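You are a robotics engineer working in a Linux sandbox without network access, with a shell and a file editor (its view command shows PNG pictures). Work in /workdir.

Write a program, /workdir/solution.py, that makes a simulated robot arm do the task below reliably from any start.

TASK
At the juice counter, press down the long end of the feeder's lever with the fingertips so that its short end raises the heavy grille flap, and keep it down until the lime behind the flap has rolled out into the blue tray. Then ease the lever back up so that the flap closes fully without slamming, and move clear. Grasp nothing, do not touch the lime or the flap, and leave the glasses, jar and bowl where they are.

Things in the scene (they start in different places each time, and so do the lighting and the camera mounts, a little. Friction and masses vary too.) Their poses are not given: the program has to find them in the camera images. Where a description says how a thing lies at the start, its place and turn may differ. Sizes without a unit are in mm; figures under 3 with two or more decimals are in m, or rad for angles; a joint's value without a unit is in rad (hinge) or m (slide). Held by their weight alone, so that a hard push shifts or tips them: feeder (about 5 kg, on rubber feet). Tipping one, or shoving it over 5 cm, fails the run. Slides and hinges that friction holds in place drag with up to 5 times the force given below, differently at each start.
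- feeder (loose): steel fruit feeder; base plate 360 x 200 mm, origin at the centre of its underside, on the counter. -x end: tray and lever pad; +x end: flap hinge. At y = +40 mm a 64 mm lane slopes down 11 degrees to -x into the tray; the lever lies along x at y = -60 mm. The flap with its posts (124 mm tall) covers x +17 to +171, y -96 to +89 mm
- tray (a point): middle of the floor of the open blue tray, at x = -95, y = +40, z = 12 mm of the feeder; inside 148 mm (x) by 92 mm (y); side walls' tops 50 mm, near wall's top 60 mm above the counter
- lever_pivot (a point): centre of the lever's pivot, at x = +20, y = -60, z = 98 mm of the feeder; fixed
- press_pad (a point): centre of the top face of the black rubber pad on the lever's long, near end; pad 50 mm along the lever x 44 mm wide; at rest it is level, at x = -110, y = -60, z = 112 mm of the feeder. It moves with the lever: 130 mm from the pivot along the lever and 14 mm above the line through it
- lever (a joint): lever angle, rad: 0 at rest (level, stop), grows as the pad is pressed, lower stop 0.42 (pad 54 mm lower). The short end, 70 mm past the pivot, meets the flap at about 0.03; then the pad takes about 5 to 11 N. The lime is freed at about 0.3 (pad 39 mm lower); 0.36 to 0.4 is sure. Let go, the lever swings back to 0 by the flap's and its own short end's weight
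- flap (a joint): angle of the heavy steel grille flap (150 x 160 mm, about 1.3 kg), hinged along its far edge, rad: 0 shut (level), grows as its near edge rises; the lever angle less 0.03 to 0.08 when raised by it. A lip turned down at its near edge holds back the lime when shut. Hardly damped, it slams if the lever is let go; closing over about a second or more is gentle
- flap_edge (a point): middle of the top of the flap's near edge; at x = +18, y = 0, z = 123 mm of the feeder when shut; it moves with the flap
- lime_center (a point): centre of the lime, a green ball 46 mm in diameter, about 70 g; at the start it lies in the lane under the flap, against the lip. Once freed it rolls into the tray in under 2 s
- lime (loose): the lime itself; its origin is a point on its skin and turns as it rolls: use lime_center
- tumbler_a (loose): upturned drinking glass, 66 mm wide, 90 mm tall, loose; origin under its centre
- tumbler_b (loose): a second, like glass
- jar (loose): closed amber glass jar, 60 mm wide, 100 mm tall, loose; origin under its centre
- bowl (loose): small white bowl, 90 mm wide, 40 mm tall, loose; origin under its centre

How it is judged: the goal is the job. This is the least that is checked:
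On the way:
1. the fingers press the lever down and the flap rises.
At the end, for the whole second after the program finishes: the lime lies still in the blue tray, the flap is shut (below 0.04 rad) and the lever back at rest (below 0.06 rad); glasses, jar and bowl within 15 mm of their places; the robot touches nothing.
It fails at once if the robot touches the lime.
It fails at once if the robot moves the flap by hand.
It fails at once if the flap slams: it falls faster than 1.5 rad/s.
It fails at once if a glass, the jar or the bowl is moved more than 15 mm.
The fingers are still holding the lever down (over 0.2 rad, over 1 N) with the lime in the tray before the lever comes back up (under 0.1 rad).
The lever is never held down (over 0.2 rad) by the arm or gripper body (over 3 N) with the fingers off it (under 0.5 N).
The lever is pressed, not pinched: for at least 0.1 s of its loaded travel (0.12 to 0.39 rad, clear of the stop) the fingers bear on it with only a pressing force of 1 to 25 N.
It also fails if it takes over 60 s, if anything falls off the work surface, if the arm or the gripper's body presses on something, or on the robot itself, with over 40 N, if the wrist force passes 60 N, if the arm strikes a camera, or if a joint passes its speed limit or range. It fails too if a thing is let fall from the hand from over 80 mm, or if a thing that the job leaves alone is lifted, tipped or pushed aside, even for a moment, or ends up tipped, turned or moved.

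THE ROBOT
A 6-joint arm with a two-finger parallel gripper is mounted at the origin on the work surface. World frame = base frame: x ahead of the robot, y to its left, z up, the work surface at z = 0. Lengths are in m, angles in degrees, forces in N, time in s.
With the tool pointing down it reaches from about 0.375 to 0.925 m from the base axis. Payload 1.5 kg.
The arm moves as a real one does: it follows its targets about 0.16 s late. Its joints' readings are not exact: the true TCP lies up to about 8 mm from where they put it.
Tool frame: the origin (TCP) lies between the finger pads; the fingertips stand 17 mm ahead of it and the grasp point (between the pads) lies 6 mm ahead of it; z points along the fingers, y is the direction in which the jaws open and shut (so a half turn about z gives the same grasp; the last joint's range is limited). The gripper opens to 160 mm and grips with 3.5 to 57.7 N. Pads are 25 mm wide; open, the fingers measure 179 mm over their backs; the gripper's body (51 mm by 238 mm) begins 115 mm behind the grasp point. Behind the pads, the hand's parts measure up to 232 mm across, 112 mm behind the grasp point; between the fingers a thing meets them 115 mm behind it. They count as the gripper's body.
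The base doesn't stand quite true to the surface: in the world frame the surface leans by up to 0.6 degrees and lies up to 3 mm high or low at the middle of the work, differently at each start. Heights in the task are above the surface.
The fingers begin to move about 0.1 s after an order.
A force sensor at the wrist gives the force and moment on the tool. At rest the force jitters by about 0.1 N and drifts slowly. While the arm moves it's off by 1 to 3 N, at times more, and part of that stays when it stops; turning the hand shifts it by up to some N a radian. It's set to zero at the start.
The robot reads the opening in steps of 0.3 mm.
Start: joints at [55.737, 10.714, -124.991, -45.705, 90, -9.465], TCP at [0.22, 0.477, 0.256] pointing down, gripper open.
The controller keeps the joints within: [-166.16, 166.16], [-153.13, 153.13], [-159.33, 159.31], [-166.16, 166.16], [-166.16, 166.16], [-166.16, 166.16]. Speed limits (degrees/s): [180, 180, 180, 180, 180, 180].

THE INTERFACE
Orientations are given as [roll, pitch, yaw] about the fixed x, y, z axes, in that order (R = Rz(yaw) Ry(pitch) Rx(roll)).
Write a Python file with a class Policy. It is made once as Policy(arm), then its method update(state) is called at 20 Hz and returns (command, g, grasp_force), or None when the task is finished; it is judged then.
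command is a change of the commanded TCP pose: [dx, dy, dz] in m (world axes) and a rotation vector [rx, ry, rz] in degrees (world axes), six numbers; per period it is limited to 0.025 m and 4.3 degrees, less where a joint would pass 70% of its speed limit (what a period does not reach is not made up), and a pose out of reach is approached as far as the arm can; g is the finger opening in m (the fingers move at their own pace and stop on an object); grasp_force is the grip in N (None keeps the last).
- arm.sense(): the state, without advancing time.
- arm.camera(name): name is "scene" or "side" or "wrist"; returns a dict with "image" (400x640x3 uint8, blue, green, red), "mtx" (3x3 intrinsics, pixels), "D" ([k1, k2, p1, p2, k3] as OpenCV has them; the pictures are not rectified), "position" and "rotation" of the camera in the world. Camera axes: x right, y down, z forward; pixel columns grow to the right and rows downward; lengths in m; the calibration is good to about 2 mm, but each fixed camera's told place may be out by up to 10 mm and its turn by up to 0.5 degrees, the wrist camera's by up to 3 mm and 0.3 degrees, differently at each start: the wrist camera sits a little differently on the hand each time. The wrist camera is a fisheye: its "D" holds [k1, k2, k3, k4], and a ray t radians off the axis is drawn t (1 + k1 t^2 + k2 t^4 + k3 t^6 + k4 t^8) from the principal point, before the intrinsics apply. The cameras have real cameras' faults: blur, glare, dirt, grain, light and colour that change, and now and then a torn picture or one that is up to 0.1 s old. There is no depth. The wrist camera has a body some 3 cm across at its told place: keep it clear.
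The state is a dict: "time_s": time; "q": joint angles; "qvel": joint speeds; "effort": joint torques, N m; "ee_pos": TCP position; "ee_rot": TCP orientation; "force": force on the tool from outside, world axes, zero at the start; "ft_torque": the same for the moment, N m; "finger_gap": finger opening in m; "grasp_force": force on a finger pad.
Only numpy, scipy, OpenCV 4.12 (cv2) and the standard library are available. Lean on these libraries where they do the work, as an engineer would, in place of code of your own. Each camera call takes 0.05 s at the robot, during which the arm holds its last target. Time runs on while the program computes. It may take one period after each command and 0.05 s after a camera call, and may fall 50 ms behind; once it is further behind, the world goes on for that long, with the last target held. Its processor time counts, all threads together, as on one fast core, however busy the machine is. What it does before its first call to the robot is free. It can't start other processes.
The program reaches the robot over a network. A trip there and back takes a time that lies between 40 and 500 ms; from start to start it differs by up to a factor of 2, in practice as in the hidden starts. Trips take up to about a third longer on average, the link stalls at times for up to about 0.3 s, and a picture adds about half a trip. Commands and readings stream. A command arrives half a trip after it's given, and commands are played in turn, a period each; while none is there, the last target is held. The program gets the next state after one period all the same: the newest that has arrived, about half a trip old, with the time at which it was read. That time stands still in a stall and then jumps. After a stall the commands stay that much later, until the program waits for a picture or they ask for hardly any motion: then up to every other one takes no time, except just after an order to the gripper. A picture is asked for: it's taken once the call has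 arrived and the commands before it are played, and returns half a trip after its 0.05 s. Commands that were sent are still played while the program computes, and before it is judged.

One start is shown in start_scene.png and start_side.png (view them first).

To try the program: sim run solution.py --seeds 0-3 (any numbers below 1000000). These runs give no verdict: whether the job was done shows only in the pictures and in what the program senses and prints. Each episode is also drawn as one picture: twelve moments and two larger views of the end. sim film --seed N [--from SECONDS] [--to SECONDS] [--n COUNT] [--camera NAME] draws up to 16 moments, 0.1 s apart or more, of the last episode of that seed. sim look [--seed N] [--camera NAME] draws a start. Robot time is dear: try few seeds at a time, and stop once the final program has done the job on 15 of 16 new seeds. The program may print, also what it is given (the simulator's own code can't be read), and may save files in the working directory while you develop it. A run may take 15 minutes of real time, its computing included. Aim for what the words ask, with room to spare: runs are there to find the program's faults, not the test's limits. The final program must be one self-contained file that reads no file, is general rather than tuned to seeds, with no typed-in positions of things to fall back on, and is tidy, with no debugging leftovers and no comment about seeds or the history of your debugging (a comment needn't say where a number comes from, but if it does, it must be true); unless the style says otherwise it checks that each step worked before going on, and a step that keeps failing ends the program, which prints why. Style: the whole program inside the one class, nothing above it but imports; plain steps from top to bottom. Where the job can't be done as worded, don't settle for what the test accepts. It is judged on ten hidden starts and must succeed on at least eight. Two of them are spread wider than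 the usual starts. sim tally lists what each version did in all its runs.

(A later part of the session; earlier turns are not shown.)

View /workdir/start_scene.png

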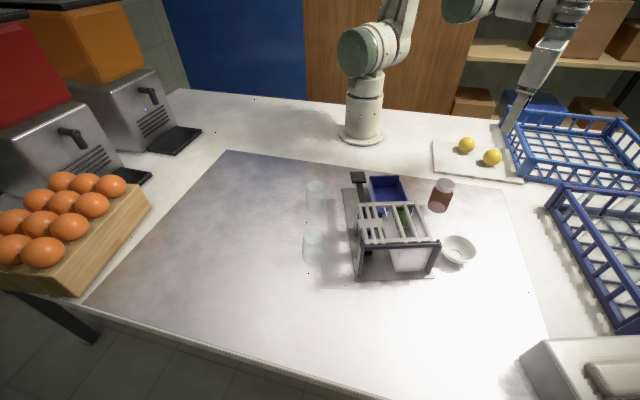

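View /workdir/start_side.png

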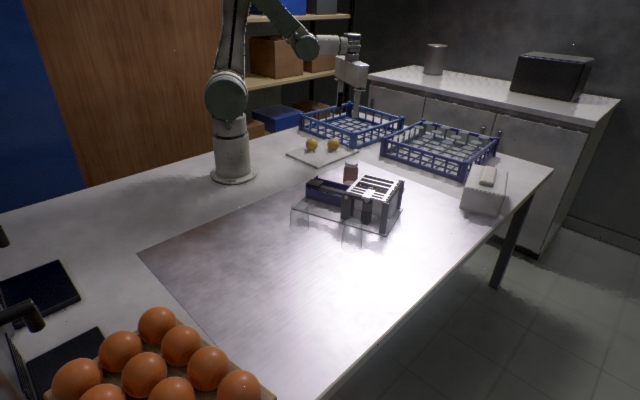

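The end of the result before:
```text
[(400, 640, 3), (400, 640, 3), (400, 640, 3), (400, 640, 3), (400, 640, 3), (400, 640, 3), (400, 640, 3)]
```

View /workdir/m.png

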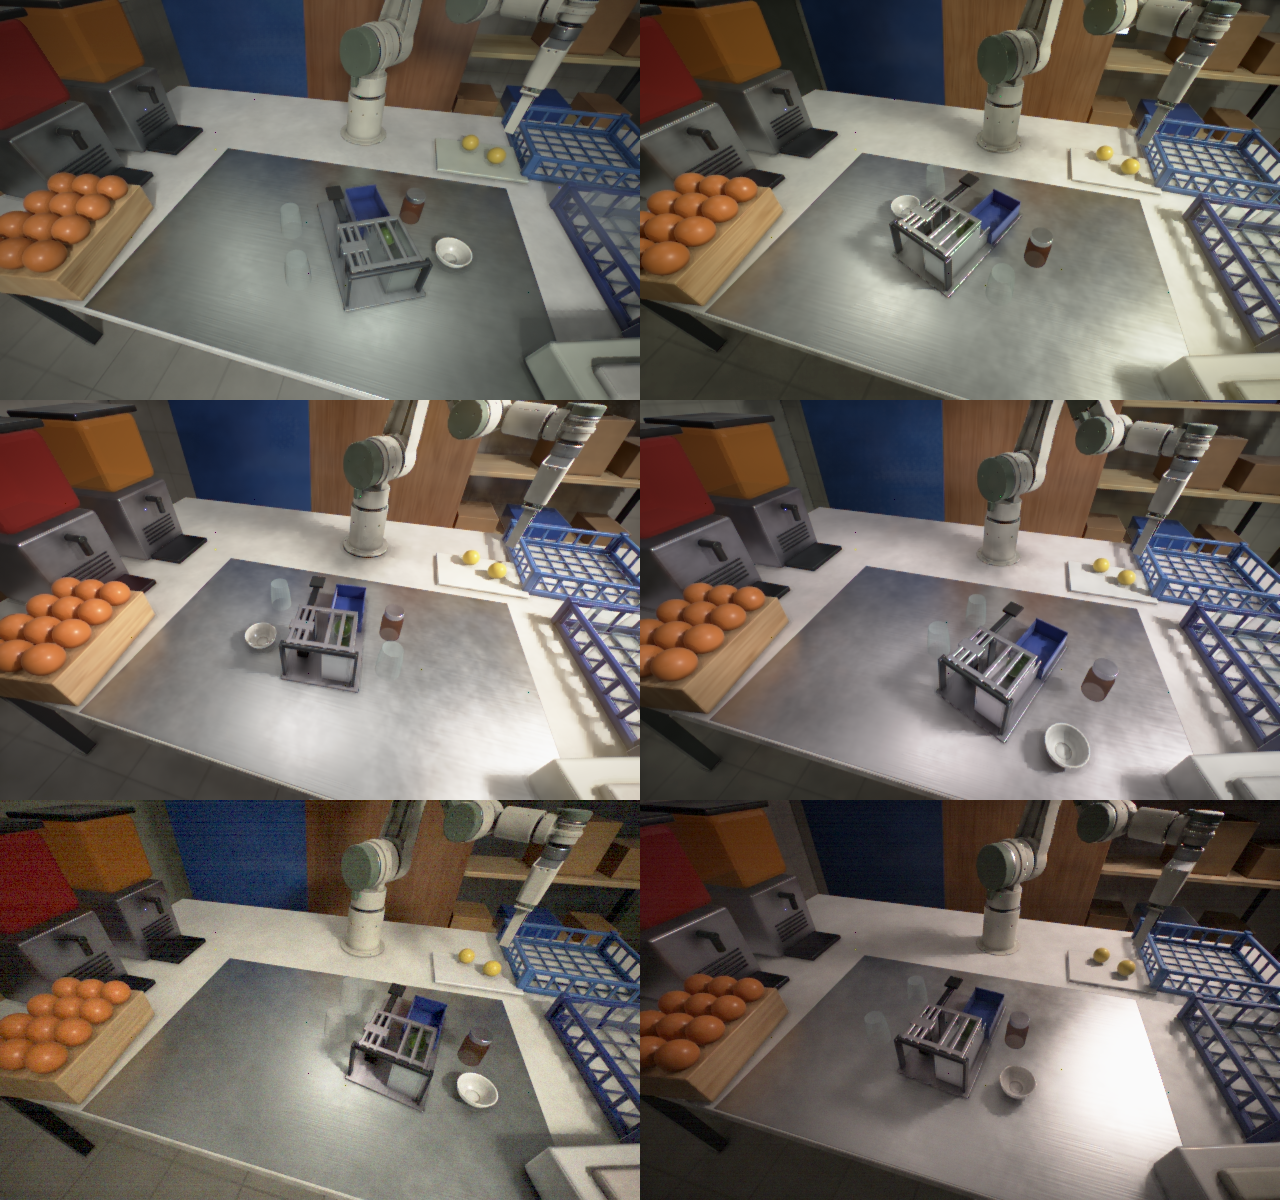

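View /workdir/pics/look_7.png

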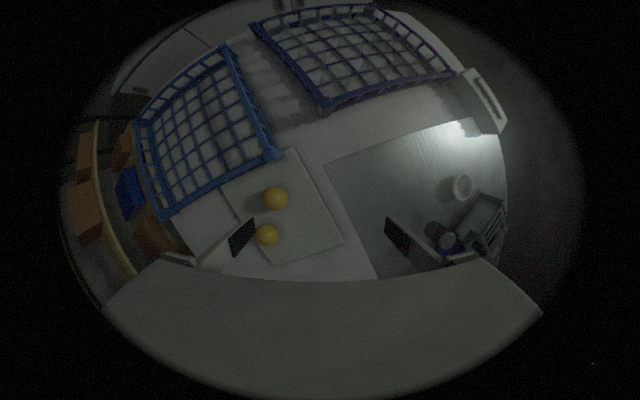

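```bash
cd /workdir; mkdir -p data; cat > survey.py <<'E'
import numpy as np, cv2, pickle, time
from scipy.spatial.transform import Rotation as Rot
class Policy:
    def __init__(s, arm):
        s.arm=arm; s.gen=s.run(); s.log=[]
    def update(s, st):
        s.st=st
        return next(s.gen,None)
    def snap(s,names):
        for n in names:
            c=s.arm.camera(n); c['name']=n; c['st']=s.arm.sense(); s.log.append(c)
            print(n,np.round(c['position'],3),np.round(c['st']['ee_pos'],4),np.round(c['st']['ee_rot'],2),np.round(c['st']['q'],1),c['st']['time_s'])
    def move(s,p,yaw,T):
        R=Rot.from_euler('xyz',[180,0,yaw],degrees=True)
        dp=np.array(p)-s.p; dr=(R*s.R.inv()).as_rotvec(degrees=True)
        n=int(T*20); u=np.linspace(0,1,n+1); u=np.diff(u*u*(3-2*u))
        for k in u: yield (np.r_[dp*k,dr*k],0.0,20)
        s.p=np.array(p); s.R=R
        for k in range(16): yield (np.zeros(6),0.0,20)
    def run(s):
        print(s.st)
        s.p=np.array(s.st['ee_pos']); s.R=Rot.from_euler('xyz',s.st['ee_rot'],degrees=True)
        s.snap(['scene','side','wrist'])
        for c in s.log: print(c['name'],c['mtx'],c['D'],c['rotation'])
        y0=s.st['ee_rot'][2]
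        w=s.log[2]; print('cam in tool',s.R.inv().apply(np.array(w['position'])-s.p), s.R.inv().as_matrix()@np.array(w['rotation']))
        yield from s.move([0.3,0.4,0.30],y0,1)
        yield from s.move([0.47,0.0,0.28],y0-65,3)
        s.snap(['scene','side','wrist'])
        yield from s.move([0.47,0.0,0.18],y0-65,1.5)
        s.snap(['scene','side','wrist'])
        pickle.dump(s.log,open('data/s_%d.pkl'%time.time_ns(),'wb'))
E
sim run survey.py --seeds 1; ls data
```

```text
seed 1: ran (11.12 s)
  peaks (forces smoothed over 0.04 s; joint_speed as a share of its limit): {'wrist_N': 1.29, 'joint_speed': 0.16}
  printed:
    {'time_s': 0.0, 'q': array([  55.74132574,   11.02011867, -125.44787589,  -45.37060241,
             90.00446191,   -9.46502579]), 'qvel': array([-0.0402747 , -0.01524391, -0.03038078, -0.02212404,  0.10670306,
            0.11570573]), 'effort': array([-2.69746494e-01, -3.14034231e+01,  1.94507134e+01, -5.07051308e+00,
           -5.81382734e-03,  9.44255138e-03]), 'ee_pos': array([0.21677627, 0.47166902, 0.24809656]), 'ee_rot': array([-179.81511617,    1.0817169 ,   65.20805411]), 'force': array([0., 0., 0.]), 'ft_torque': array([0.01066079, 0.00710679, 0.0040171 ]), 'grasp_force': 0.0, 'finger_gap': 0.159936}
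    scene [1.098 0.103 0.618] [0.2167 0.4716 0.248 ] [-179.81    1.09   65.21] [  55.7   11.  -125.5  -45.4   90.    -9.5] 0.1583
    side [ 1.231 -0.767  0.673] [0.2167 0.4716 0.248 ] [-179.81    1.09   65.21] [  55.7   11.  -125.5  -45.4   90.    -9.5] 0.3667
    wrist [0.251 0.549 0.428] [0.2167 0.4716 0.2479] [-179.81    1.11   65.21] [  55.7   11.  -125.5  -45.4   90.    -9.5] 0.5917
    scene [[275.22222222   0.         319.5       ]
     [  0.         275.22222222 199.5       ]
     [  0.           0.           1.        ]] [-0.0033  0.0014  0.      0.      0.    ] [-133.44212973    0.6641456   105.06729223]
    side [[361.75833333   0.         316.23333333]
     [  0.         361.30833333 201.15      ]
     [  0.           0.           1.        ]] [-0.05518  0.06231 -0.00017  0.00153 -0.02112] [-119.01574728    0.81058012   44.09467383]
    wrist [[180.91111111   0.         319.33888889]
     [  0.         161.01111111 203.19444444]
     [  0.           0.           1.        ]] [-0.01477 -0.03108  0.00975 -0.00104] [164.0266756    0.21451728 -24.82309558]
    cam in tool [ 0.08117756 -0.00238286 -0.18157078] [ 69.43147369 148.8945486   23.03619454]
    scene [1.098 0.103 0.618] [0.4734 0.0049 0.2874] [179.82  -1.08   0.21] [  -9.9    0.2 -130.6  -42.    90.   -10.1] 6.4167
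    side [ 1.231 -0.767  0.673] [0.4734 0.0049 0.2874] [179.82  -1.08   0.21] [  -9.9    0.2 -130.6  -42.    90.   -10.1] 6.625
    wrist [0.551 0.008 0.471] [0.4734 0.0049 0.2874] [179.81  -1.08   0.21] [  -9.9    0.2 -130.6  -42.    90.   -10.1] 6.825
    scene [1.098 0.103 0.618] [0.4734 0.0049 0.1874] [179.81  -1.09   0.2 ] [  -9.9   15.6 -139.4  -66.2   90.   -10.1] 9.3583
    side [ 1.231 -0.767  0.673] [0.4734 0.0049 0.1874] [179.81  -1.08   0.21] [  -9.9   15.7 -139.4  -66.2   90.   -10.1] 9.5667
    wrist [0.551 0.008 0.371] [0.4734 0.0049 0.1874] [179.81  -1.08   0.2 ] [  -9.9   15.7 -139.4  -66.2   90.   -10.1] 9.775
seed 1 drawn, picture: /workdir/pics/film_1_1.png
1 run
s_1799214599629981557.pkl
```

```bash
cd /workdir; python3 -c "
import cv2,numpy as np,pickle,glob
L=pickle.load(open(glob.glob('data/s_*')[0],'rb'))
a=[cv2.resize(L[i]['image'],None,fx=2,fy=2,interpolation=cv2.INTER_CUBIC) for i in (5,8)]
cv2.imwrite('m.png',np.vstack(a))
cv2.imwrite('m2.png',np.vstack([np.hstack([L[i]['image'],L[i+1]['image']]) for i in (3,6)]))"
```

View /workdir/m.png

View /workdir/m2.png

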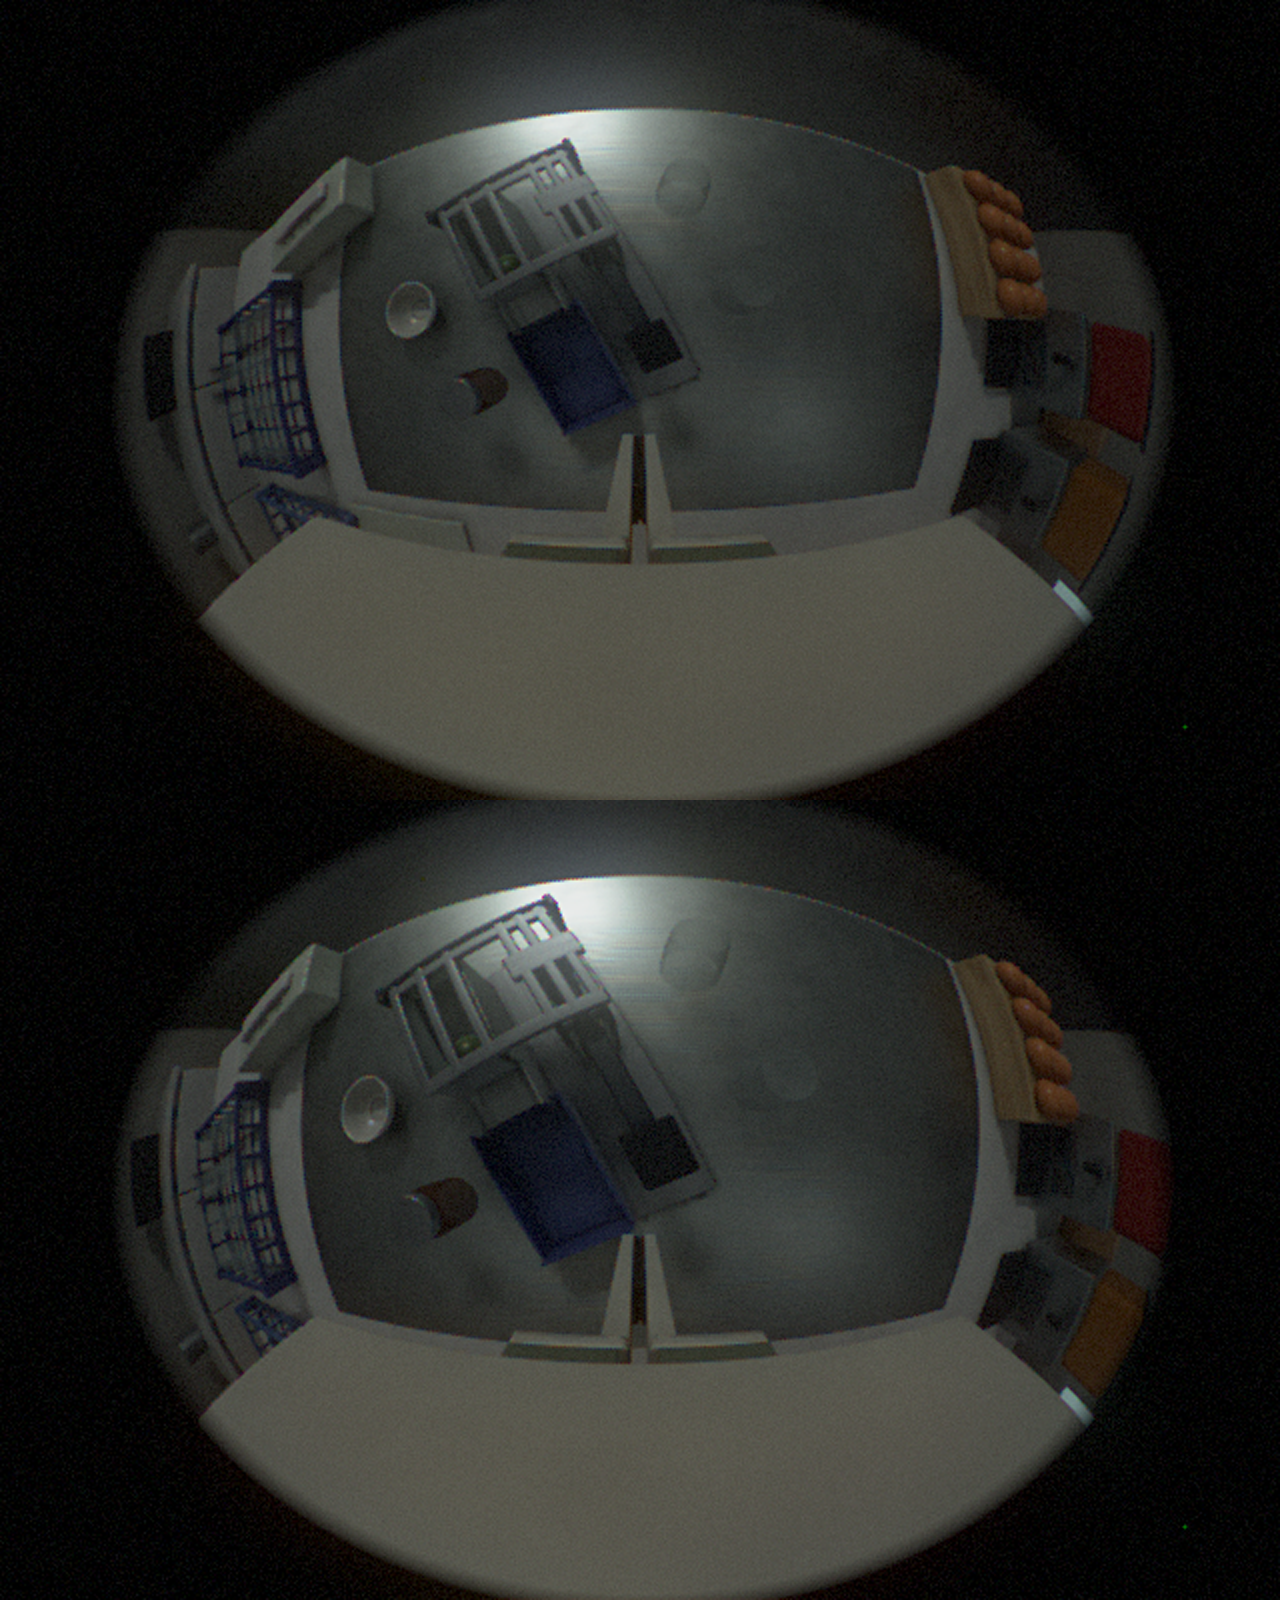

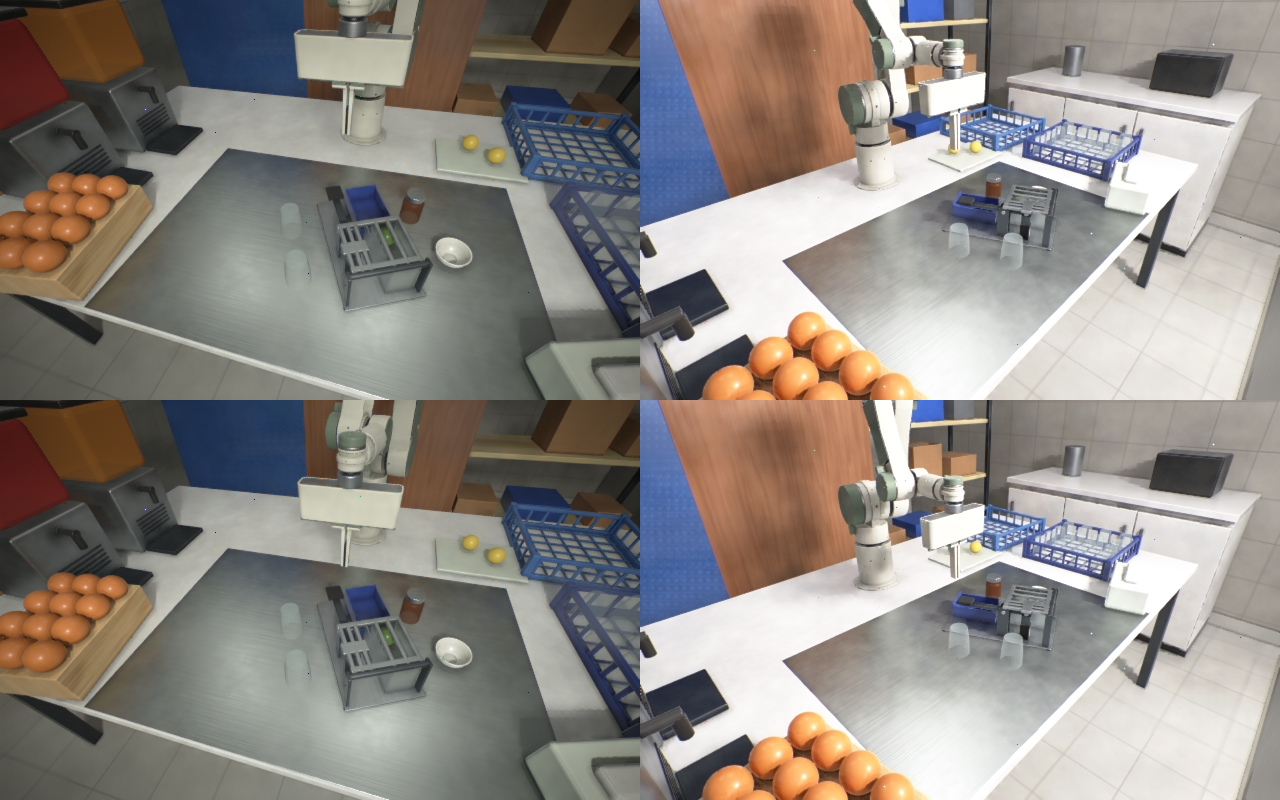

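```bash
cd /workdir; cat > solution.py <<'E'
import cv2
import numpy as np
from scipy.spatial.transform import Rotation


class Policy:
    """Presses the feeder's lever until the lime is in the tray, then eases it back.

    The job is the generator `steps`; each value it yields is one period's motion.
    Lengths are in m and angles in rad.
    """

    PERIOD = 0.05

    # The feeder, in its own frame.
    TRAY_XY = np.array([-0.095, 0.040])
    TRAY_INSIDE = np.array([0.148, 0.092])
    TRAY_RIM_Z = 0.050
    PAD_XY = np.array([-0.110, -0.060])
    PAD_SIZE = np.array([0.050, 0.044])
    PAD_Z = 0.112
    PAD_ARM = 0.130             # from the pivot to the pad's centre, along the lever
    PAD_RISE = 0.014            # the pad's top above the line through the pivot
    FLAP_XY = np.array([0.094, 0.0])
    FLAP_SIZE = np.array([0.150, 0.160])
    FLAP_Z = 0.123
    LIME_RADIUS = 0.023
    LIME_Z = 0.035              # its centre, when it lies in the tray
    LEVER_MEETS_FLAP = 0.03
    LEVER_OPEN = (0.37, 0.385, 0.40)    # tried in turn until the lime comes out

    # The hand.
    TIP_AHEAD = 0.017           # fingertips ahead of the TCP
    TIP_EDGE = 0.010            # from the tool axis to the tips' edge that bears on a tilted pad
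    MIN_REACH = 0.41
    SURVEY_Z = 0.23
    HOVER = 0.035               # fingertips above the pad while looking at it
    TOUCH_FORCE = 3.0
    FORCE_LIMIT = 20.0

    class Failed(Exception):
        """A step did not work; the message says why."""

    def __init__(self, arm):
        self.arm = arm
        self.state = None
        self.target = None      # commanded TCP position
        self.job = self.steps()

    def update(self, state):
        self.state = state
        try:
            return next(self.job), 0.0, 10.0
        except StopIteration:
            return None
        except self.Failed as reason:
            print(f"Stopped: {reason}")
            return None

    # ------------------------------------------------------------------ the job

    def steps(self):
        # 1. Shut the fingers and find the tray roughly with the fixed cameras.
        yield from self.wait(0.3)
        yield from self.settle()
        tray = self.retry(self.spot_tray, "the fixed cameras show no blue tray")

        # 2. Look down on the tray to get the feeder's place and heading.
        bearing = np.arctan2(tray[1], tray[0])
        radius = max(np.linalg.norm(tray) - 0.06, self.MIN_REACH)
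        yield from self.move([*self.turn(bearing) @ [radius, 0], self.SURVEY_Z], bearing)
        pad, heading = self.retry(lambda: self.find_feeder(tray), "no tray with a lever pad beside it")
        print(tray, pad, heading)
        yield from self.move([*pad, self.PAD_Z + self.TIP_AHEAD + self.HOVER], heading)
        pad, heading = self.retry(lambda: self.find_feeder(tray), "no tray with a lever pad beside it")

    # ------------------------------------------------------------------ motion

    def wait(self, seconds):
        for _ in range(round(seconds / self.PERIOD)):
            yield np.zeros(6)

    def settle(self):
        """Wait until the arm has played its commands and stands still."""
        yield from self.wait(0.8)
        self.target = np.array(self.state["ee_pos"])

    def move(self, goal, yaw):
        """Swing about the base to `goal`, ending with the tool straight down at `yaw`."""
        down = Rotation.from_euler("xyz", [np.pi, 0, yaw])
        for _ in range(3):
            now = Rotation.from_euler("xyz", self.state["ee_rot"], degrees=True)
            twist = (down * now.inv()).as_rotvec(degrees=True)
            distance, angle = np.linalg.norm(goal - self.target), np.linalg.norm(twist)
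            if distance < 0.0015 and angle < 0.5:
                return
            start, end = (np.array([np.hypot(*p[:2]), np.arctan2(p[1], p[0]), p[2]])
                          for p in (self.target, goal))
            shares = self.ramp(0.4 + max(distance / 0.25, angle / 40))
            for share, step in zip(shares, np.diff(shares, prepend=0)):
                radius, bearing, z = start + share * (end - start)
                yield self.step_to([*self.turn(bearing) @ [radius, 0], z], step * twist)
            yield from self.settle()
        raise self.Failed(f"the arm does not reach {np.round(goal, 3)}")

    def step_to(self, point, twist=(0, 0, 0)):
        command = np.r_[point - self.target, twist]
        self.target = np.array(point)
        return command

    def ramp(self, seconds):
        """Shares of a motion, one per period, that start and end gently."""
        count = int(np.ceil(seconds / self.PERIOD))
        return (1 - np.cos(np.pi * np.arange(1, count + 1) / count)) / 2

    @staticmethod
    def turn(angle):
        return np.array([[np.cos(angle), -np.sin(angle)], [np.sin(angle), np.cos(angle)]])

    def retry(self, look, why):
        return look()

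    def picture(self, name, frames=3):
        shots = [self.arm.camera(name) for _ in range(frames)]
        return shots

    def spot_tray(self):
        s = self.picture("scene", 2); self.picture("side", 2)
        c = s[0]
        x, y = np.meshgrid(np.arange(.3, .95, .005), np.arange(-.5, .5, .005))
        R = Rotation.from_euler("xyz", c["rotation"], degrees=True)
        P = R.inv().apply(np.c_[x.ravel(), y.ravel(), np.full(x.size, .04)] - c["position"])
        uv = cv2.projectPoints(P, np.zeros(3), np.zeros(3), np.array(c["mtx"]), np.array(c["D"]))[0].reshape(*x.shape, 2).astype(np.float32)
        im = cv2.remap(cv2.blur(c["image"], (3, 3)), uv, None, cv2.INTER_LINEAR).astype(np.float32)
        m = (im[..., 0] > 1.4 * im[..., 1:].max(2) + 3).astype(np.float32)
        sc = cv2.blur(m, (17, 17)) - 3 * cv2.blur(m, (61, 61))
        i = sc.argmax()
        return np.array([x.flat[i], y.flat[i]])

    def find_feeder(self, tray):
        self.picture("wrist")
        raise self.Failed("survey only")
E
cat > devtail.py <<'E'


import pickle, time
_Base = Policy
class _Arm:
    def __init__(s, arm, log): s.a=arm; s.log=log
    def sense(s): return s.a.sense()
    def camera(s, n):
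        c=s.a.camera(n); s.log['cams'].append(dict(c,name=n,st=s.a.sense())); return c
class Policy(_Base):
    def __init__(s, arm):
        s._log={'cams':[],'st':[],'cmd':[]}
        super().__init__(_Arm(arm,s._log))
    def update(s, st):
        r=super().update(st)
        s._log['st'].append(dict(st)); s._log['cmd'].append(None if r is None else r[0])
        if r is None:
            f='data/r_%d.pkl'%(time.time_ns()//10**6); pickle.dump(s._log,open(f,'wb')); print(f)
        return r
E
cat solution.py devtail.py > dev.py; sim run dev.py --seeds 2-7
```

```text
seed 2: ran (8.46 s)
  peaks (forces smoothed over 0.04 s; joint_speed as a share of its limit): {'wrist_N': 1.08, 'joint_speed': 0.23}
  printed:
    Stopped: survey only
    data/r_1799214759473.pkl
seed 3: ran (8.14 s)
  peaks (forces smoothed over 0.04 s; joint_speed as a share of its limit): {'wrist_N': 1.06, 'joint_speed': 0.24}
  printed:
    Stopped: survey only
    data/r_1799214759661.pkl
seed 4: ran (8.26 s)
  peaks (forces smoothed over 0.04 s; joint_speed as a share of its limit): {'wrist_N': 1.2, 'joint_speed': 0.2}
  printed:
    Stopped: survey only
    data/r_1799214758609.pkl
seed 5: ran (7.47 s)
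  peaks (forces smoothed over 0.04 s; joint_speed as a share of its limit): {'wrist_N': 1.2, 'joint_speed': 0.19}
  printed:
    Stopped: survey only
    data/r_1799214756504.pkl
seed 6: ran (8.27 s)
  peaks (forces smoothed over 0.04 s; joint_speed as a share of its limit): {'wrist_N': 1.27, 'joint_speed': 0.23}
  printed:
    Stopped: survey only
    data/r_1799214783586.pkl
seed 7: ran (7.65 s)
  peaks (forces smoothed over 0.04 s; joint_speed as a share of its limit): {'wrist_N': 1.2, 'joint_speed': 0.2}
  printed:
    Stopped: survey only
    data/r_1799214785576.pkl
seed 2 drawn, picture: /workdir/pics/film_7_2.png
seed 3 drawn, picture: /workdir/pics/film_7_3.png
seed 4 drawn, picture: /workdir/pics/film_7_4.png
seed 5 drawn, picture: /workdir/pics/film_7_5.png
seed 6 drawn, picture: /workdir/pics/film_7_6.png
seed 7 drawn, picture: /workdir/pics/film_7_7.png
6 run
```

```bash
cd /workdir; cat > v1.py <<'E'
import cv2,numpy as np,pickle,glob
from scipy.spatial.transform import Rotation
def ortho(c,im,ctr,z,half=.25,res=.001):
    a=np.arange(-half,half,res); x,y=np.meshgrid(a+ctr[0],a+ctr[1])
    R=Rotation.from_euler('xyz',c['rotation'],degrees=True)
    P=R.inv().apply(np.c_[x.ravel(),y.ravel(),np.full(x.size,z)]-c['position'])
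    uv=cv2.fisheye.projectPoints(P[None],np.zeros(3),np.zeros(3),np.array(c['mtx']),np.array(c['D']))[0].reshape(*x.shape,2).astype(np.float32)
    return cv2.remap(im,uv,None,cv2.INTER_CUBIC)
out=[];raw=[]
for f in sorted(glob.glob('data/r_*')):
    L=pickle.load(open(f,'rb')); w=[c for c in L['cams'] if c['name']=='wrist']
    im=np.median([c['image'] for c in w],0).astype(np.uint8)
    print(f,w[0]['position'],[round(c['st']['time_s'],2) for c in w])
    o=ortho(w[0],im,w[0]['position'],.08); out.append(np.clip(o*(100/np.median(o)),0,255).astype(np.uint8)); raw.append(w[0]['image'])
cv2.imwrite('m.png',np.vstack([np.hstack(out[:3]),np.hstack(out[3:6])]))
cv2.imwrite('m2.png',np.vstack([np.hstack(raw[i:i+2]) for i in (0,2,4)]))
E
python3 v1.py
```

View /workdir/m.png

View /workdir/m2.png

```text
data/r_1799214756504.pkl [0.44708804 0.26770916 0.41175392] [5.72, 5.92, 6.12]
data/r_1799214758609.pkl [0.53914654 0.20446627 0.41176186] [6.38, 6.62, 6.89]
data/r_1799214759473.pkl [0.49073576 0.07009026 0.41169274] [6.59, 6.84, 7.1]
data/r_1799214759661.pkl [0.49085119 0.01978453 0.41169469] [6.43, 6.61, 6.8]
data/r_1799214783586.pkl [0.49113261 0.02313859 0.4116927 ] [6.54, 6.73, 6.92]
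data/r_1799214785576.pkl [0.44236807 0.2523329  0.41172882] [5.86, 6.08, 6.3]
```

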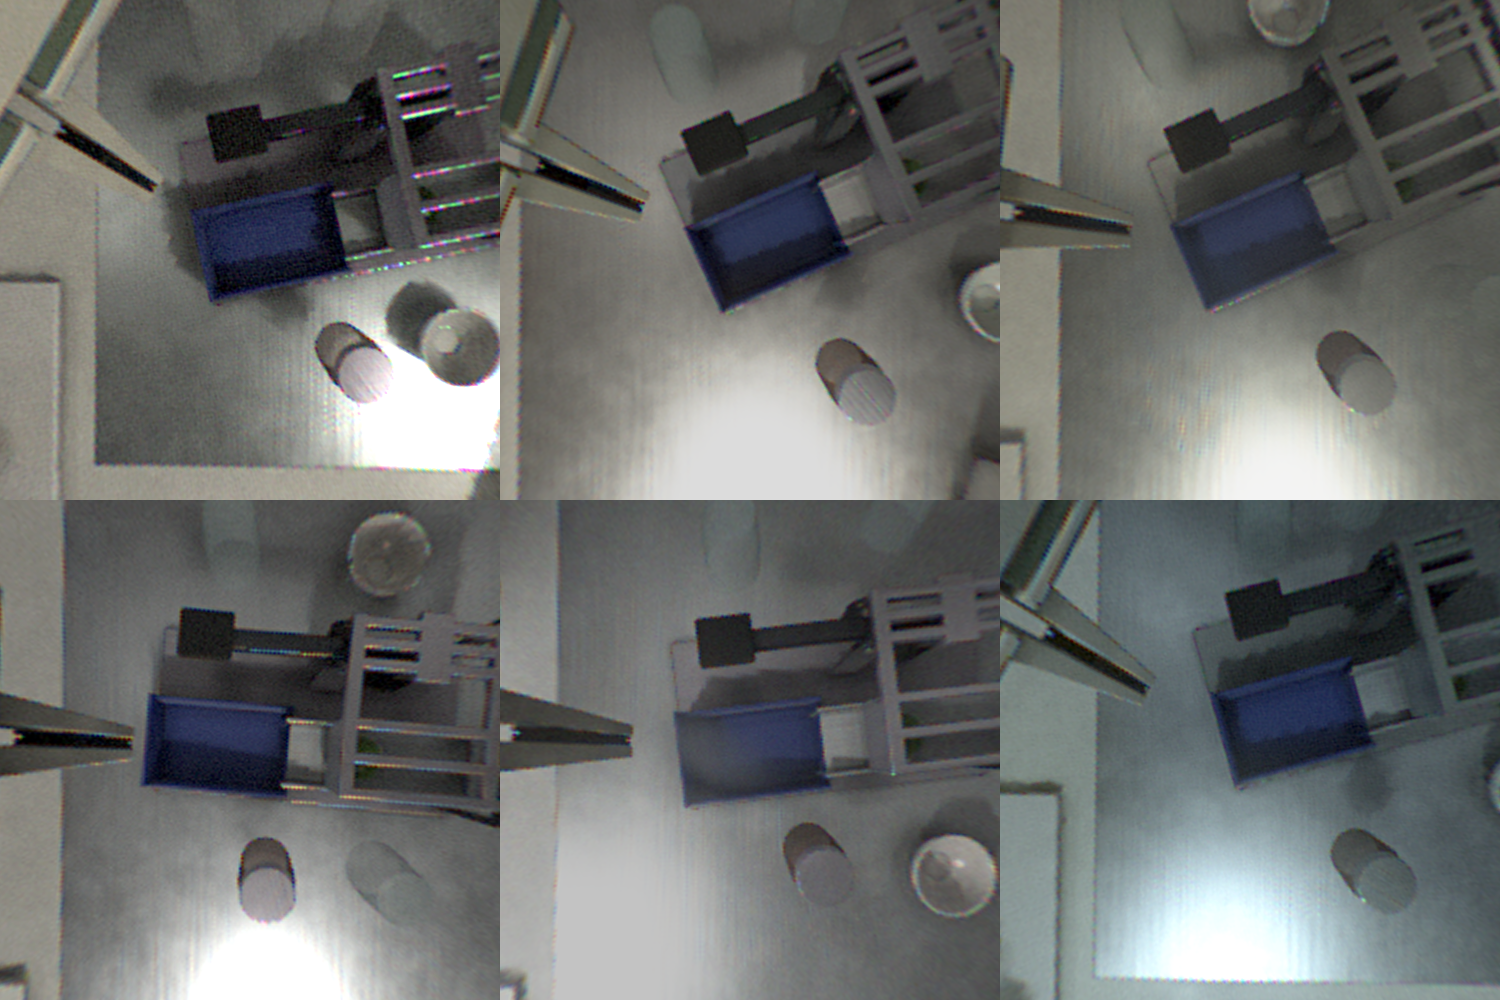

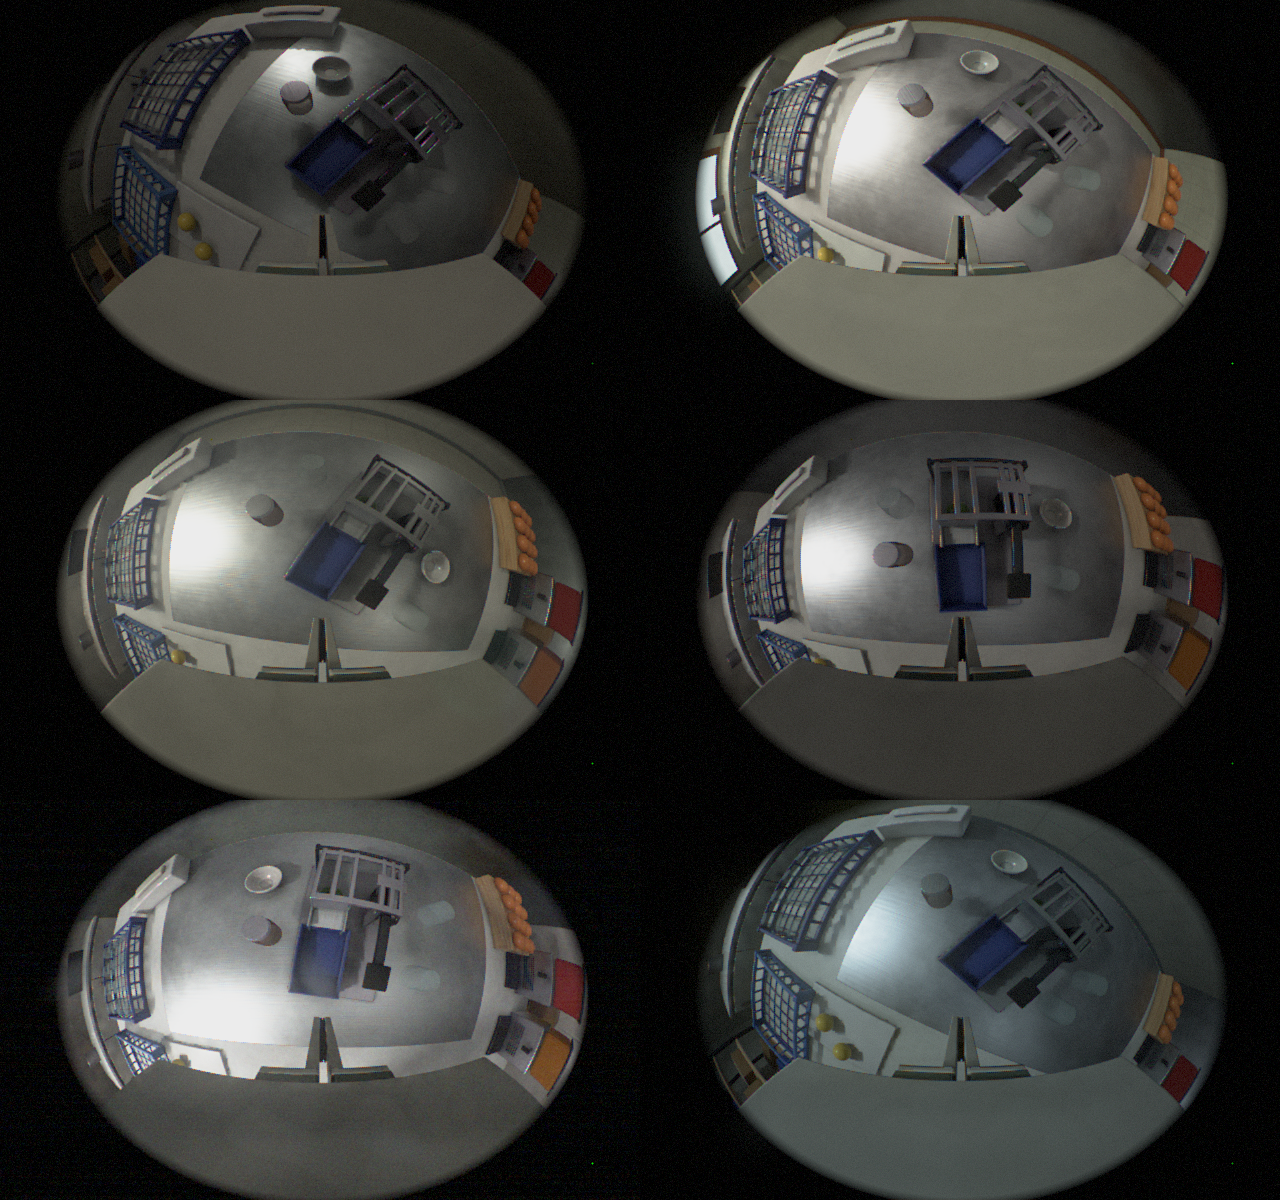

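```bash
cd /workdir; python3 - <<'E'
import pickle,glob,numpy as np
np.set_printoptions(precision=4,suppress=True,linewidth=200)
L=pickle.load(open(sorted(glob.glob('data/r_*'))[1],'rb'))
for s,c in list(zip(L['st'],L['cmd']))[::3]: print(round(s['time_s'],2),s['ee_pos'],s['ee_rot'].round(2),s['force'].round(2),abs(s['qvel']).max().round(2),round(s['finger_gap'],4),None if c is None else c[:3])
E
```

```text
0.0 [0.2168 0.4717 0.2481] [-179.82    1.08   65.21] [0. 0. 0.] 0.1 0.1599 [0. 0. 0.]
0.08 [0.2167 0.4715 0.2479] [-179.81    1.11   65.21] [-0.18 -0.17 -0.45] 0.13 0.1599 [0. 0. 0.]
0.23 [0.2167 0.4716 0.248 ] [-179.81    1.1    65.21] [-0.05 -0.14 -0.36] 0.14 0.1542 [0. 0. 0.]
0.38 [0.2167 0.4716 0.248 ] [-179.81    1.1    65.21] [-0.24 -0.02 -0.35] 0.22 0.1263 [0. 0. 0.]
0.53 [0.2167 0.4716 0.248 ] [-179.81    1.09   65.21] [-0.04 -0.01 -0.27] 0.18 0.0961 [0. 0. 0.]
0.68 [0.2167 0.4716 0.248 ] [-179.81    1.09   65.21] [-0.02  0.14 -0.17] 0.17 0.0655 [0. 0. 0.]
0.83 [0.2167 0.4716 0.248 ] [-179.81    1.09   65.21] [-0.01 -0.07 -0.31] 0.11 0.0353 [0. 0. 0.]
0.97 [0.2167 0.4716 0.248 ] [-179.81    1.1    65.21] [ 0.   -0.03 -0.25] 0.16 0.0067 [0. 0. 0.]
2.18 [0.2167 0.4716 0.248 ] [-179.81    1.1    65.21] [ 0.07  0.   -0.35] 0.19 0.0003 [ 0.0029 -0.0016 -0.0001]
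2.33 [0.2167 0.4716 0.248 ] [-179.81    1.1    65.21] [ 0.    0.15 -0.34] 0.05 0.0003 [ 0.006  -0.0035 -0.0003]
2.48 [0.2205 0.4714 0.2497] [-179.84    0.8    64.84] [-0.71  0.17 -0.28] 6.13 0.0003 [ 0.0086 -0.0056 -0.0005]
2.63 [0.2349 0.4669 0.2529] [-179.95    0.22   63.25] [-1.27  0.42 -0.06] 13.98 0.0003 [ 0.0103 -0.0078 -0.0006]
2.78 [0.2567 0.4552 0.2534] [179.96  -0.06  60.54] [-1.19  0.52  0.  ] 21.66 0.0003 [ 0.0111 -0.0099 -0.0007]
2.93 [0.2843 0.4359 0.2518] [179.92  -0.11  56.82] [-0.95  1.74  0.17] 27.65 0.0003 [ 0.0108 -0.0116 -0.0007]
3.08 [0.3162 0.4105 0.25  ] [179.87  -0.23  52.29] [-0.61  1.3  -0.97] 32.3 0.0003 [ 0.0097 -0.0126 -0.0007]
3.23 [0.3492 0.3791 0.248 ] [179.83  -0.36  47.21] [ 0.13  1.48 -0.87] 35.08 0.0003 [ 0.0081 -0.0127 -0.0007]
3.38 [0.3805 0.3434 0.2459] [179.79  -0.49  41.86] [ 0.74  2.08 -0.25] 35.9 0.0003 [ 0.0062 -0.0118 -0.0006]
3.52 [0.4066 0.3075 0.2439] [179.77  -0.62  36.85] [-0.92  1.73 -0.27] 34.53 0.0003 [ 0.0043 -0.01   -0.0005]
3.68 [0.4301 0.268  0.2418] [179.74  -0.75  31.62] [-0.67  1.59 -0.39] 31.13 0.0003 [ 0.0027 -0.0074 -0.0004]
3.83 [0.4466 0.2342 0.2401] [179.72  -0.85  27.34] [-0.3   1.61 -0.34] 25.97 0.0003 [ 0.0013 -0.0041 -0.0002]
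3.97 [0.4568 0.2095 0.2389] [179.72  -0.93  24.29] [-0.51  1.29 -0.95] 20.11 0.0003 [ 0.0002 -0.0006 -0.    ]
3.97 [0.4568 0.2095 0.2389] [179.72  -0.93  24.29] [-0.51  1.29 -0.95] 20.11 0.0003 [0. 0. 0.]
4.28 [0.4663 0.182  0.2376] [179.8   -1.06  20.92] [-0.34  2.26 -0.76] 0.98 0.0003 [0. 0. 0.]
4.42 [0.4668 0.1807 0.2377] [179.81  -1.1   20.76] [-0.43  2.45 -0.3 ] 1.85 0.0003 [0. 0. 0.]
4.58 [0.4671 0.1795 0.2376] [179.82  -1.1   20.62] [-0.66  2.72 -0.51] 0.21 0.0003 [0. 0. 0.]
4.73 [0.4672 0.1792 0.2376] [179.82  -1.1   20.59] [-0.6   2.77 -0.4 ] 0.2 0.0003 [0. 0. 0.]
4.88 [0.4672 0.1791 0.2375] [179.82  -1.1   20.57] [-0.54  2.69 -0.32] 0.1 0.0003 [-0.0003 -0.0005 -0.0007]
5.03 [0.4673 0.179  0.2376] [179.82  -1.1   20.56] [-0.71  2.72 -0.39] 0.12 0.0003 [-0.0006 -0.0009 -0.0013]
5.18 [0.4672 0.1788 0.2375] [179.82  -1.09  20.57] [-0.59  2.85 -0.41] 0.61 0.0003 [-0.0003 -0.0005 -0.0007]
5.33 [0.4666 0.1771 0.2356] [179.86  -0.84  20.56] [-0.37  2.5  -0.07] 1.7 0.0003 [0. 0. 0.]
5.48 [0.4645 0.1746 0.2314] [179.96  -0.22  20.52] [-0.42  2.45 -0.65] 1.47 0.0003 [0. 0. 0.]
5.63 [0.4641 0.1738 0.2302] [180.    -0.04  20.52] [-0.52  2.7  -0.36] 0.31 0.0003 [0. 0. 0.]
5.78 [0.464  0.1738 0.2301] [180.    -0.02  20.53] [-0.54  2.73 -0.38] 0.12 0.0003 [0. 0. 0.]
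5.93 [0.464  0.1738 0.2301] [179.99  -0.02  20.53] [-0.64  2.72 -0.32] 0.18 0.0003 [0. 0. 0.]
6.08 [0.464  0.1737 0.2301] [179.99  -0.01  20.54] [-0.58  2.65 -0.35] 0.08 0.0003 None
```

```bash
cd /workdir; cat > solution.py <<'E'
import cv2
import numpy as np
from scipy.spatial.transform import Rotation


class Policy:
    """Presses the feeder's lever until the lime is in the tray, then eases it back.

    The job is the generator `steps`; each value it yields is one period's motion.
    Lengths are in m, angles in rad and forces in N.
    """

    PERIOD = 0.05
    TRIES = 3

    # The feeder, in its own frame.
    TRAY_FROM_PAD = np.array([0.015, 0.100])
    TRAY_SIZE = np.array([0.154, 0.098])    # over its walls
    TRAY_RIM_Z = 0.052
    PAD_SIZE = np.array([0.050, 0.044])
    PAD_Z = 0.112
    PAD_ARM = 0.130                         # pivot to the pad's centre, along the lever
    PAD_RISE = 0.014                        # pad's top above the line through the pivot
    LIME_RADIUS = 0.023
    LIME_Z = 0.035                          # its centre, when it lies in the tray
    LEVER_MEETS_FLAP = 0.03
    LEVER_OPEN = (0.37, 0.385, 0.40)        # tried in turn until the lime comes out

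    # The hand.
    TIP_AHEAD = 0.017                       # fingertips ahead of the TCP
    TIP_EDGE = 0.008                        # tool axis to the tips' edge that bears on a tilted pad
    MIN_REACH = 0.41
    LOOK_Z = 0.23                           # TCP height for travelling and looking
    HEIGHT_DOUBT = 0.018                    # the pad is felt for this far above and below PAD_Z
    TOUCH_SPEED = 0.010
    TOUCH_FORCE = 3.0
    FORCE_LIMIT = 20.0

    class Failed(Exception):
        """A step did not work; the message says why."""

    def __init__(self, arm):
        self.arm = arm
        self.state = None
        self.target = None                  # commanded TCP position
        self.free_force = None              # vertical force reading with nothing touched
        self.job = self.steps()

    def update(self, state):
        self.state = state
        try:
            return next(self.job), 0.0, 10.0        # the fingers stay shut throughout
        except StopIteration:
            return None
        except self.Failed as reason:
            print(f"Stopped: {reason}.")
            return None

    # ------------------------------------------------------------------ the job

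    def steps(self):
        self.target = np.array(self.state["ee_pos"])
        yield from self.wait(0.2)

        # 1. Find the tray roughly with the fixed cameras.
        tray = self.retry(self.spot_tray, "the fixed cameras show no blue tray")

        # 2. Look down on the tray to get the pad's place and the feeder's heading.
        bearing = np.arctan2(tray[1], tray[0])
        radius = max(np.linalg.norm(tray) - 0.07, self.MIN_REACH)
        yield from self.move(np.r_[self.turn(bearing) @ [radius, 0], self.LOOK_Z], bearing)
        pad, heading = self.retry(
            lambda: self.find_feeder(tray, 0.26, 0.003, np.radians(np.arange(-180, 180, 5))),
            "the wrist camera shows no tray with a pad beside it")

        # 3. Look again from above the pad, with the hand's body across the lever.
        yield from self.move(np.r_[pad, self.LOOK_Z], heading)
        pad, heading = self.retry(
            lambda: self.find_feeder(pad, 0.19, 0.001, heading + np.radians([-4, -2, 0, 2, 4])),
            "the pad is not where it was first seen")
        print(f"Pad at {np.round(pad, 3)}, feeder heading {np.degrees(heading):.0f} degrees.")

        # 4. Feel for the pad: the force rises where the lever takes up the flap.
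        yield from self.move(np.r_[pad, self.PAD_Z + self.TIP_AHEAD + self.HEIGHT_DOUBT], heading)
        touch_z = yield from self.touch()
        rest = np.r_[pad, touch_z] - self.arc(self.LEVER_MEETS_FLAP, heading) * [0, 0, 1]
        print(rest, self.load())

        # 5. Press the lever down and hold it until the lime lies in the tray.
        angle = (rest[2] - self.target[2]) / (self.PAD_ARM - self.TIP_EDGE)
        for goal in self.LEVER_OPEN:
            angle = yield from self.swing_lever(rest, heading, angle, goal)
            yield from self.wait(2.5)
            print(angle, self.load())
            delivered = self.lime_in_tray(pad, heading)
            if delivered or angle < goal:
                break
        #PROBE

        # 6. Ease the lever back up and move clear.
        yield from self.swing_lever(rest, heading, angle, -0.05)
        yield from self.move(np.r_[pad, self.LOOK_Z], heading)
        self.find_feeder(pad, 0.19, 0.001, [heading])
        self.lime_in_tray(pad, heading)

    # ------------------------------------------------------------------ the lever

    def load(self):
        """The force with which the fingertips press down."""
        return self.state["force"][2] - self.free_force

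    def touch(self):
        """Sink until the fingertips carry the flap; returns the TCP height at which they began to."""
        self.free_force = self.state["force"][2]
        lowest = self.PAD_Z + self.TIP_AHEAD - self.HEIGHT_DOUBT - 0.010
        while self.load() < self.TOUCH_FORCE:
            if self.target[2] < lowest:
                raise self.Failed("no touch")
            free_z = self.state["ee_pos"][2]
            yield self.step_to(self.target - [0, 0, self.TOUCH_SPEED * self.PERIOD])
        yield from self.settle()
        return free_z

    def arc(self, angle, heading):
        """How far the pad's point under the fingertips' edge has moved at a lever angle."""
        spot = np.array([self.TIP_EDGE - self.PAD_ARM, self.PAD_RISE])
        along, up = self.turn(angle) @ spot - spot
        return np.r_[self.turn(heading) @ [along, 0], up]

    def swing_lever(self, rest, heading, start, goal):
        """Lead the pad along its arc; returns the angle reached."""
        for share in self.ramp(0.5 + abs(goal - start) / 0.12):
            angle = start + share * (goal - start)
            yield self.step_to(rest + self.arc(angle, heading))
        return goal

    # ------------------------------------------------------------------ motion

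    def wait(self, seconds):
        for _ in range(round(seconds / self.PERIOD)):
            yield np.zeros(6)

    def settle(self):
        """Wait until the arm stands still: at its target, or else for long enough."""
        began = self.state["time_s"]
        while self.state["time_s"] < began + 3.0:
            yield np.zeros(6)
            still = np.abs(self.state["qvel"]).max() < 0.6
            there = np.linalg.norm(self.state["ee_pos"] - self.target) < 0.001
            if still and (there or self.state["time_s"] > began + 1.3):
                return

    def move(self, goal, yaw):
        """Swing about the base to `goal`, ending with the tool straight down at `yaw`."""
        down = Rotation.from_euler("xyz", [np.pi, 0, yaw])
        for attempt in range(self.TRIES + 1):
            now = Rotation.from_euler("xyz", self.state["ee_rot"], degrees=True)
            twist = (down * now.inv()).as_rotvec(degrees=True)
            distance, angle = np.linalg.norm(goal - self.target), np.linalg.norm(twist)
            if distance < 0.0015 and angle < 0.5:
                return
            if attempt == self.TRIES:
                raise self.Failed(f"the arm does not reach {np.round(goal, 3)}")
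            start, end = (np.array([np.hypot(*p[:2]), np.arctan2(p[1], p[0]), p[2]])
                          for p in (self.target, goal))
            shares = self.ramp(0.6 + max(distance / 0.22, angle / 40))
            for share, step in zip(shares, np.diff(shares, prepend=0)):
                radius, bearing, z = start + share * (end - start)
                yield self.step_to(np.r_[self.turn(bearing) @ [radius, 0], z], step * twist)
            yield from self.settle()
            if np.linalg.norm(self.state["ee_pos"] - self.target) > 0.001:
                self.target = np.array(self.state["ee_pos"])

    def step_to(self, point, twist=(0, 0, 0)):
        command = np.r_[point - self.target, twist]
        self.target = point
        return command

    def ramp(self, seconds):
        """Shares of a motion, one per period, that start and end gently."""
        count = int(np.ceil(seconds / self.PERIOD))
        return (1 - np.cos(np.pi * np.arange(1, count + 1) / count)) / 2

    @staticmethod
    def turn(angle):
        return np.array([[np.cos(angle), -np.sin(angle)], [np.sin(angle), np.cos(angle)]])

    # ------------------------------------------------------------------ seeing

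    def retry(self, look, complaint):
        for _ in range(self.TRIES):
            found = look()
            if found is not None:
                return found
        raise self.Failed(complaint)

    def picture(self, name, frames=3):
        """The median of a few frames, against grain and torn pictures."""
        shots = [self.arm.camera(name) for _ in range(frames)]
        image = np.median([shot["image"] for shot in shots], axis=0).astype(np.float32)
        return dict(shots[-1], image=image, fisheye=name == "wrist")

    def top_view(self, shot, centre, z, half, cell, heading=0.0):
        """The picture as it falls on the level plane at `z`, about `centre`.

        Columns run along `heading` and rows to its left, `cell` apart and `half` each way.
        """
        count = round(half / cell)
        knots = np.linspace(-count, count, 41) * cell
        xy = np.stack(np.meshgrid(knots, knots), -1).reshape(-1, 2) @ self.turn(heading).T + centre
        camera = Rotation.from_euler("xyz", shot["rotation"], degrees=True)
        rays = camera.inv().apply(np.c_[xy, np.full(len(xy), z)] - shot["position"])
        rays[:, 2] = np.maximum(rays[:, 2], 0.01)
        project = cv2.fisheye.projectPoints if shot["fisheye"] else cv2.projectPoints
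        pixels = project(rays[None], np.zeros(3), np.zeros(3),
                         np.array(shot["mtx"], float), np.array(shot["D"], float))[0]
        pixels = zoom(pixels.reshape(41, 41, 2), [(2 * count + 1) / 41] * 2 + [1], order=1)
        return cv2.remap(shot["image"], pixels.astype(np.float32), None, cv2.INTER_LINEAR)

    @staticmethod
    def blueness(image):
        blue, green, red = cv2.split(cv2.GaussianBlur(image, (0, 0), 1.0))
        return (blue - (green + red) / 2) / (blue + green + red + 15)

    def spot_tray(self):
        """The tray is a solid patch of blue with little blue around it, unlike a crate."""
        centre, half, cell = np.array([0.6, 0.0]), 0.6, 0.005
        score = 0
        for name in ("scene", "side"):
            view = self.top_view(self.picture(name, 1), centre, 0.04, half, cell)
            blue = (self.blueness(view) > 0.12).astype(np.float32)
            score = score + cv2.blur(blue, (17, 17)) - 3 * cv2.blur(blue, (61, 61))
        x, y = np.meshgrid(*(centre[:, None] + np.linspace(-half, half, len(score))))
        score[(np.hypot(x, y) < 0.33) | (np.hypot(x, y) > 0.95)] = 0
        best = score.argmax()
        print("tray", score.flat[best])
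        return np.array([x.flat[best], y.flat[best]]) if score.flat[best] > 0.15 else None

    @staticmethod
    def match_box(feature, size, cell):
        """How well a bright box of `size` with a dark margin fits about each pixel."""
        half = size / 2 / cell
        x, y = (np.arange(-n, n + 1) for n in np.round(half + 0.012 / cell))
        box = np.outer(np.clip(half[1] + 0.5 - abs(y), 0, 1), np.clip(half[0] + 0.5 - abs(x), 0, 1))
        fit = cv2.matchTemplate(feature, box.astype(np.float32), cv2.TM_CCOEFF_NORMED)
        return np.pad(fit, [[len(y) // 2] * 2, [len(x) // 2] * 2])

    def find_feeder(self, near, half, cell, headings):
        """Fit the black pad and the blue tray together; returns the pad's centre and the heading."""
        shot = self.picture("wrist")
        fits = []
        for heading in headings:
            tray_near = near + self.turn(heading) @ self.TRAY_FROM_PAD
            pad_view = self.top_view(shot, near, self.PAD_Z, half, cell, heading)
            tray_view = self.top_view(shot, tray_near, self.TRAY_RIM_Z, half, cell, heading)
            pad_fit = self.match_box(-np.log(pad_view.mean(axis=2) + 5), self.PAD_SIZE, cell)
            tray_fit = self.match_box(self.blueness(tray_view), self.TRAY_SIZE, cell)
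            # The tray only has to be about right, so that the pad's own edges decide its place.
            slack = 2 * round(0.006 / cell) + 1
            tray_near_fit = cv2.dilate(tray_fit, np.ones((slack, slack), np.uint8))
            spot = cv2.minMaxLoc(pad_fit + tray_near_fit)[3]
            pad = near + self.turn(heading) @ (np.array(spot) - len(pad_fit) // 2) * cell
            fits.append((pad_fit[spot[::-1]], tray_near_fit[spot[::-1]], pad, heading))
        pad_score, tray_score, pad, heading = max(fits, key=lambda fit: fit[0] + fit[1])
        print("feeder", pad_score, tray_score, pad, np.degrees(heading))
        return (pad, heading) if min(pad_score, tray_score) > 0.5 else None

    def lime_in_tray(self, pad, heading):
        self.picture("wrist"); self.picture("side", 1); self.picture("scene", 1)
        return True
E
sed -i 's/^from scipy.spatial/from scipy.ndimage import zoom\nfrom scipy.spatial/' solution.py
cat > off.py <<'E'
import pickle,glob,numpy as np,time
from solution import Policy
class A:
    def __init__(s,L): s.c={n:[c for c in L['cams'] if c['name']==n] for n in('scene','side','wrist')}
    def camera(s,n): return s.c[n].pop(0)
for f in sorted(glob.glob('data/r_*')):
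    p=Policy(A(pickle.load(open(f,'rb')))); t=time.process_time()
    tr=p.spot_tray(); print(tr,time.process_time()-t)
    p.find_feeder(tr,.26,.003,np.radians(np.arange(-180,180,5))); print(time.process_time()-t)
E
python3 off.py
```

```text
tray 0.9011884
[0.405 0.275] 0.05666454899999995
feeder 0.83889693 0.92024016 [0.43403771 0.16326007] -10.0
1.2820192209999999
tray 0.5327195
[0.525 0.195] 0.03883425999999979
feeder 0.8253627 0.8761403 [0.50726467 0.10727624] -25.0
1.134259663
tray 1.1241565
[0.45 0.08] 0.03552884399999989
feeder 0.82409567 0.87107676 [ 0.44223894 -0.02892551] -25.0
1.1316790519999995
tray 1.0875318
[0.435 0.015] 0.03444415299999992
feeder 0.83796865 0.9327896 [ 0.44986705 -0.08608892] 5.0
1.209080395
tray 0.6113948
[0.455 0.02 ] 0.04478359000000065
feeder 0.87430805 0.64101005 [ 0.46839495 -0.07679657] -10.0
1.2294063240000002
tray 0.60709393
[0.425 0.24 ] 0.03770056699999991
feeder 0.8665954 0.8380533 [0.44998399 0.12460156] -14.999999999999998
1.1612704870000004
```

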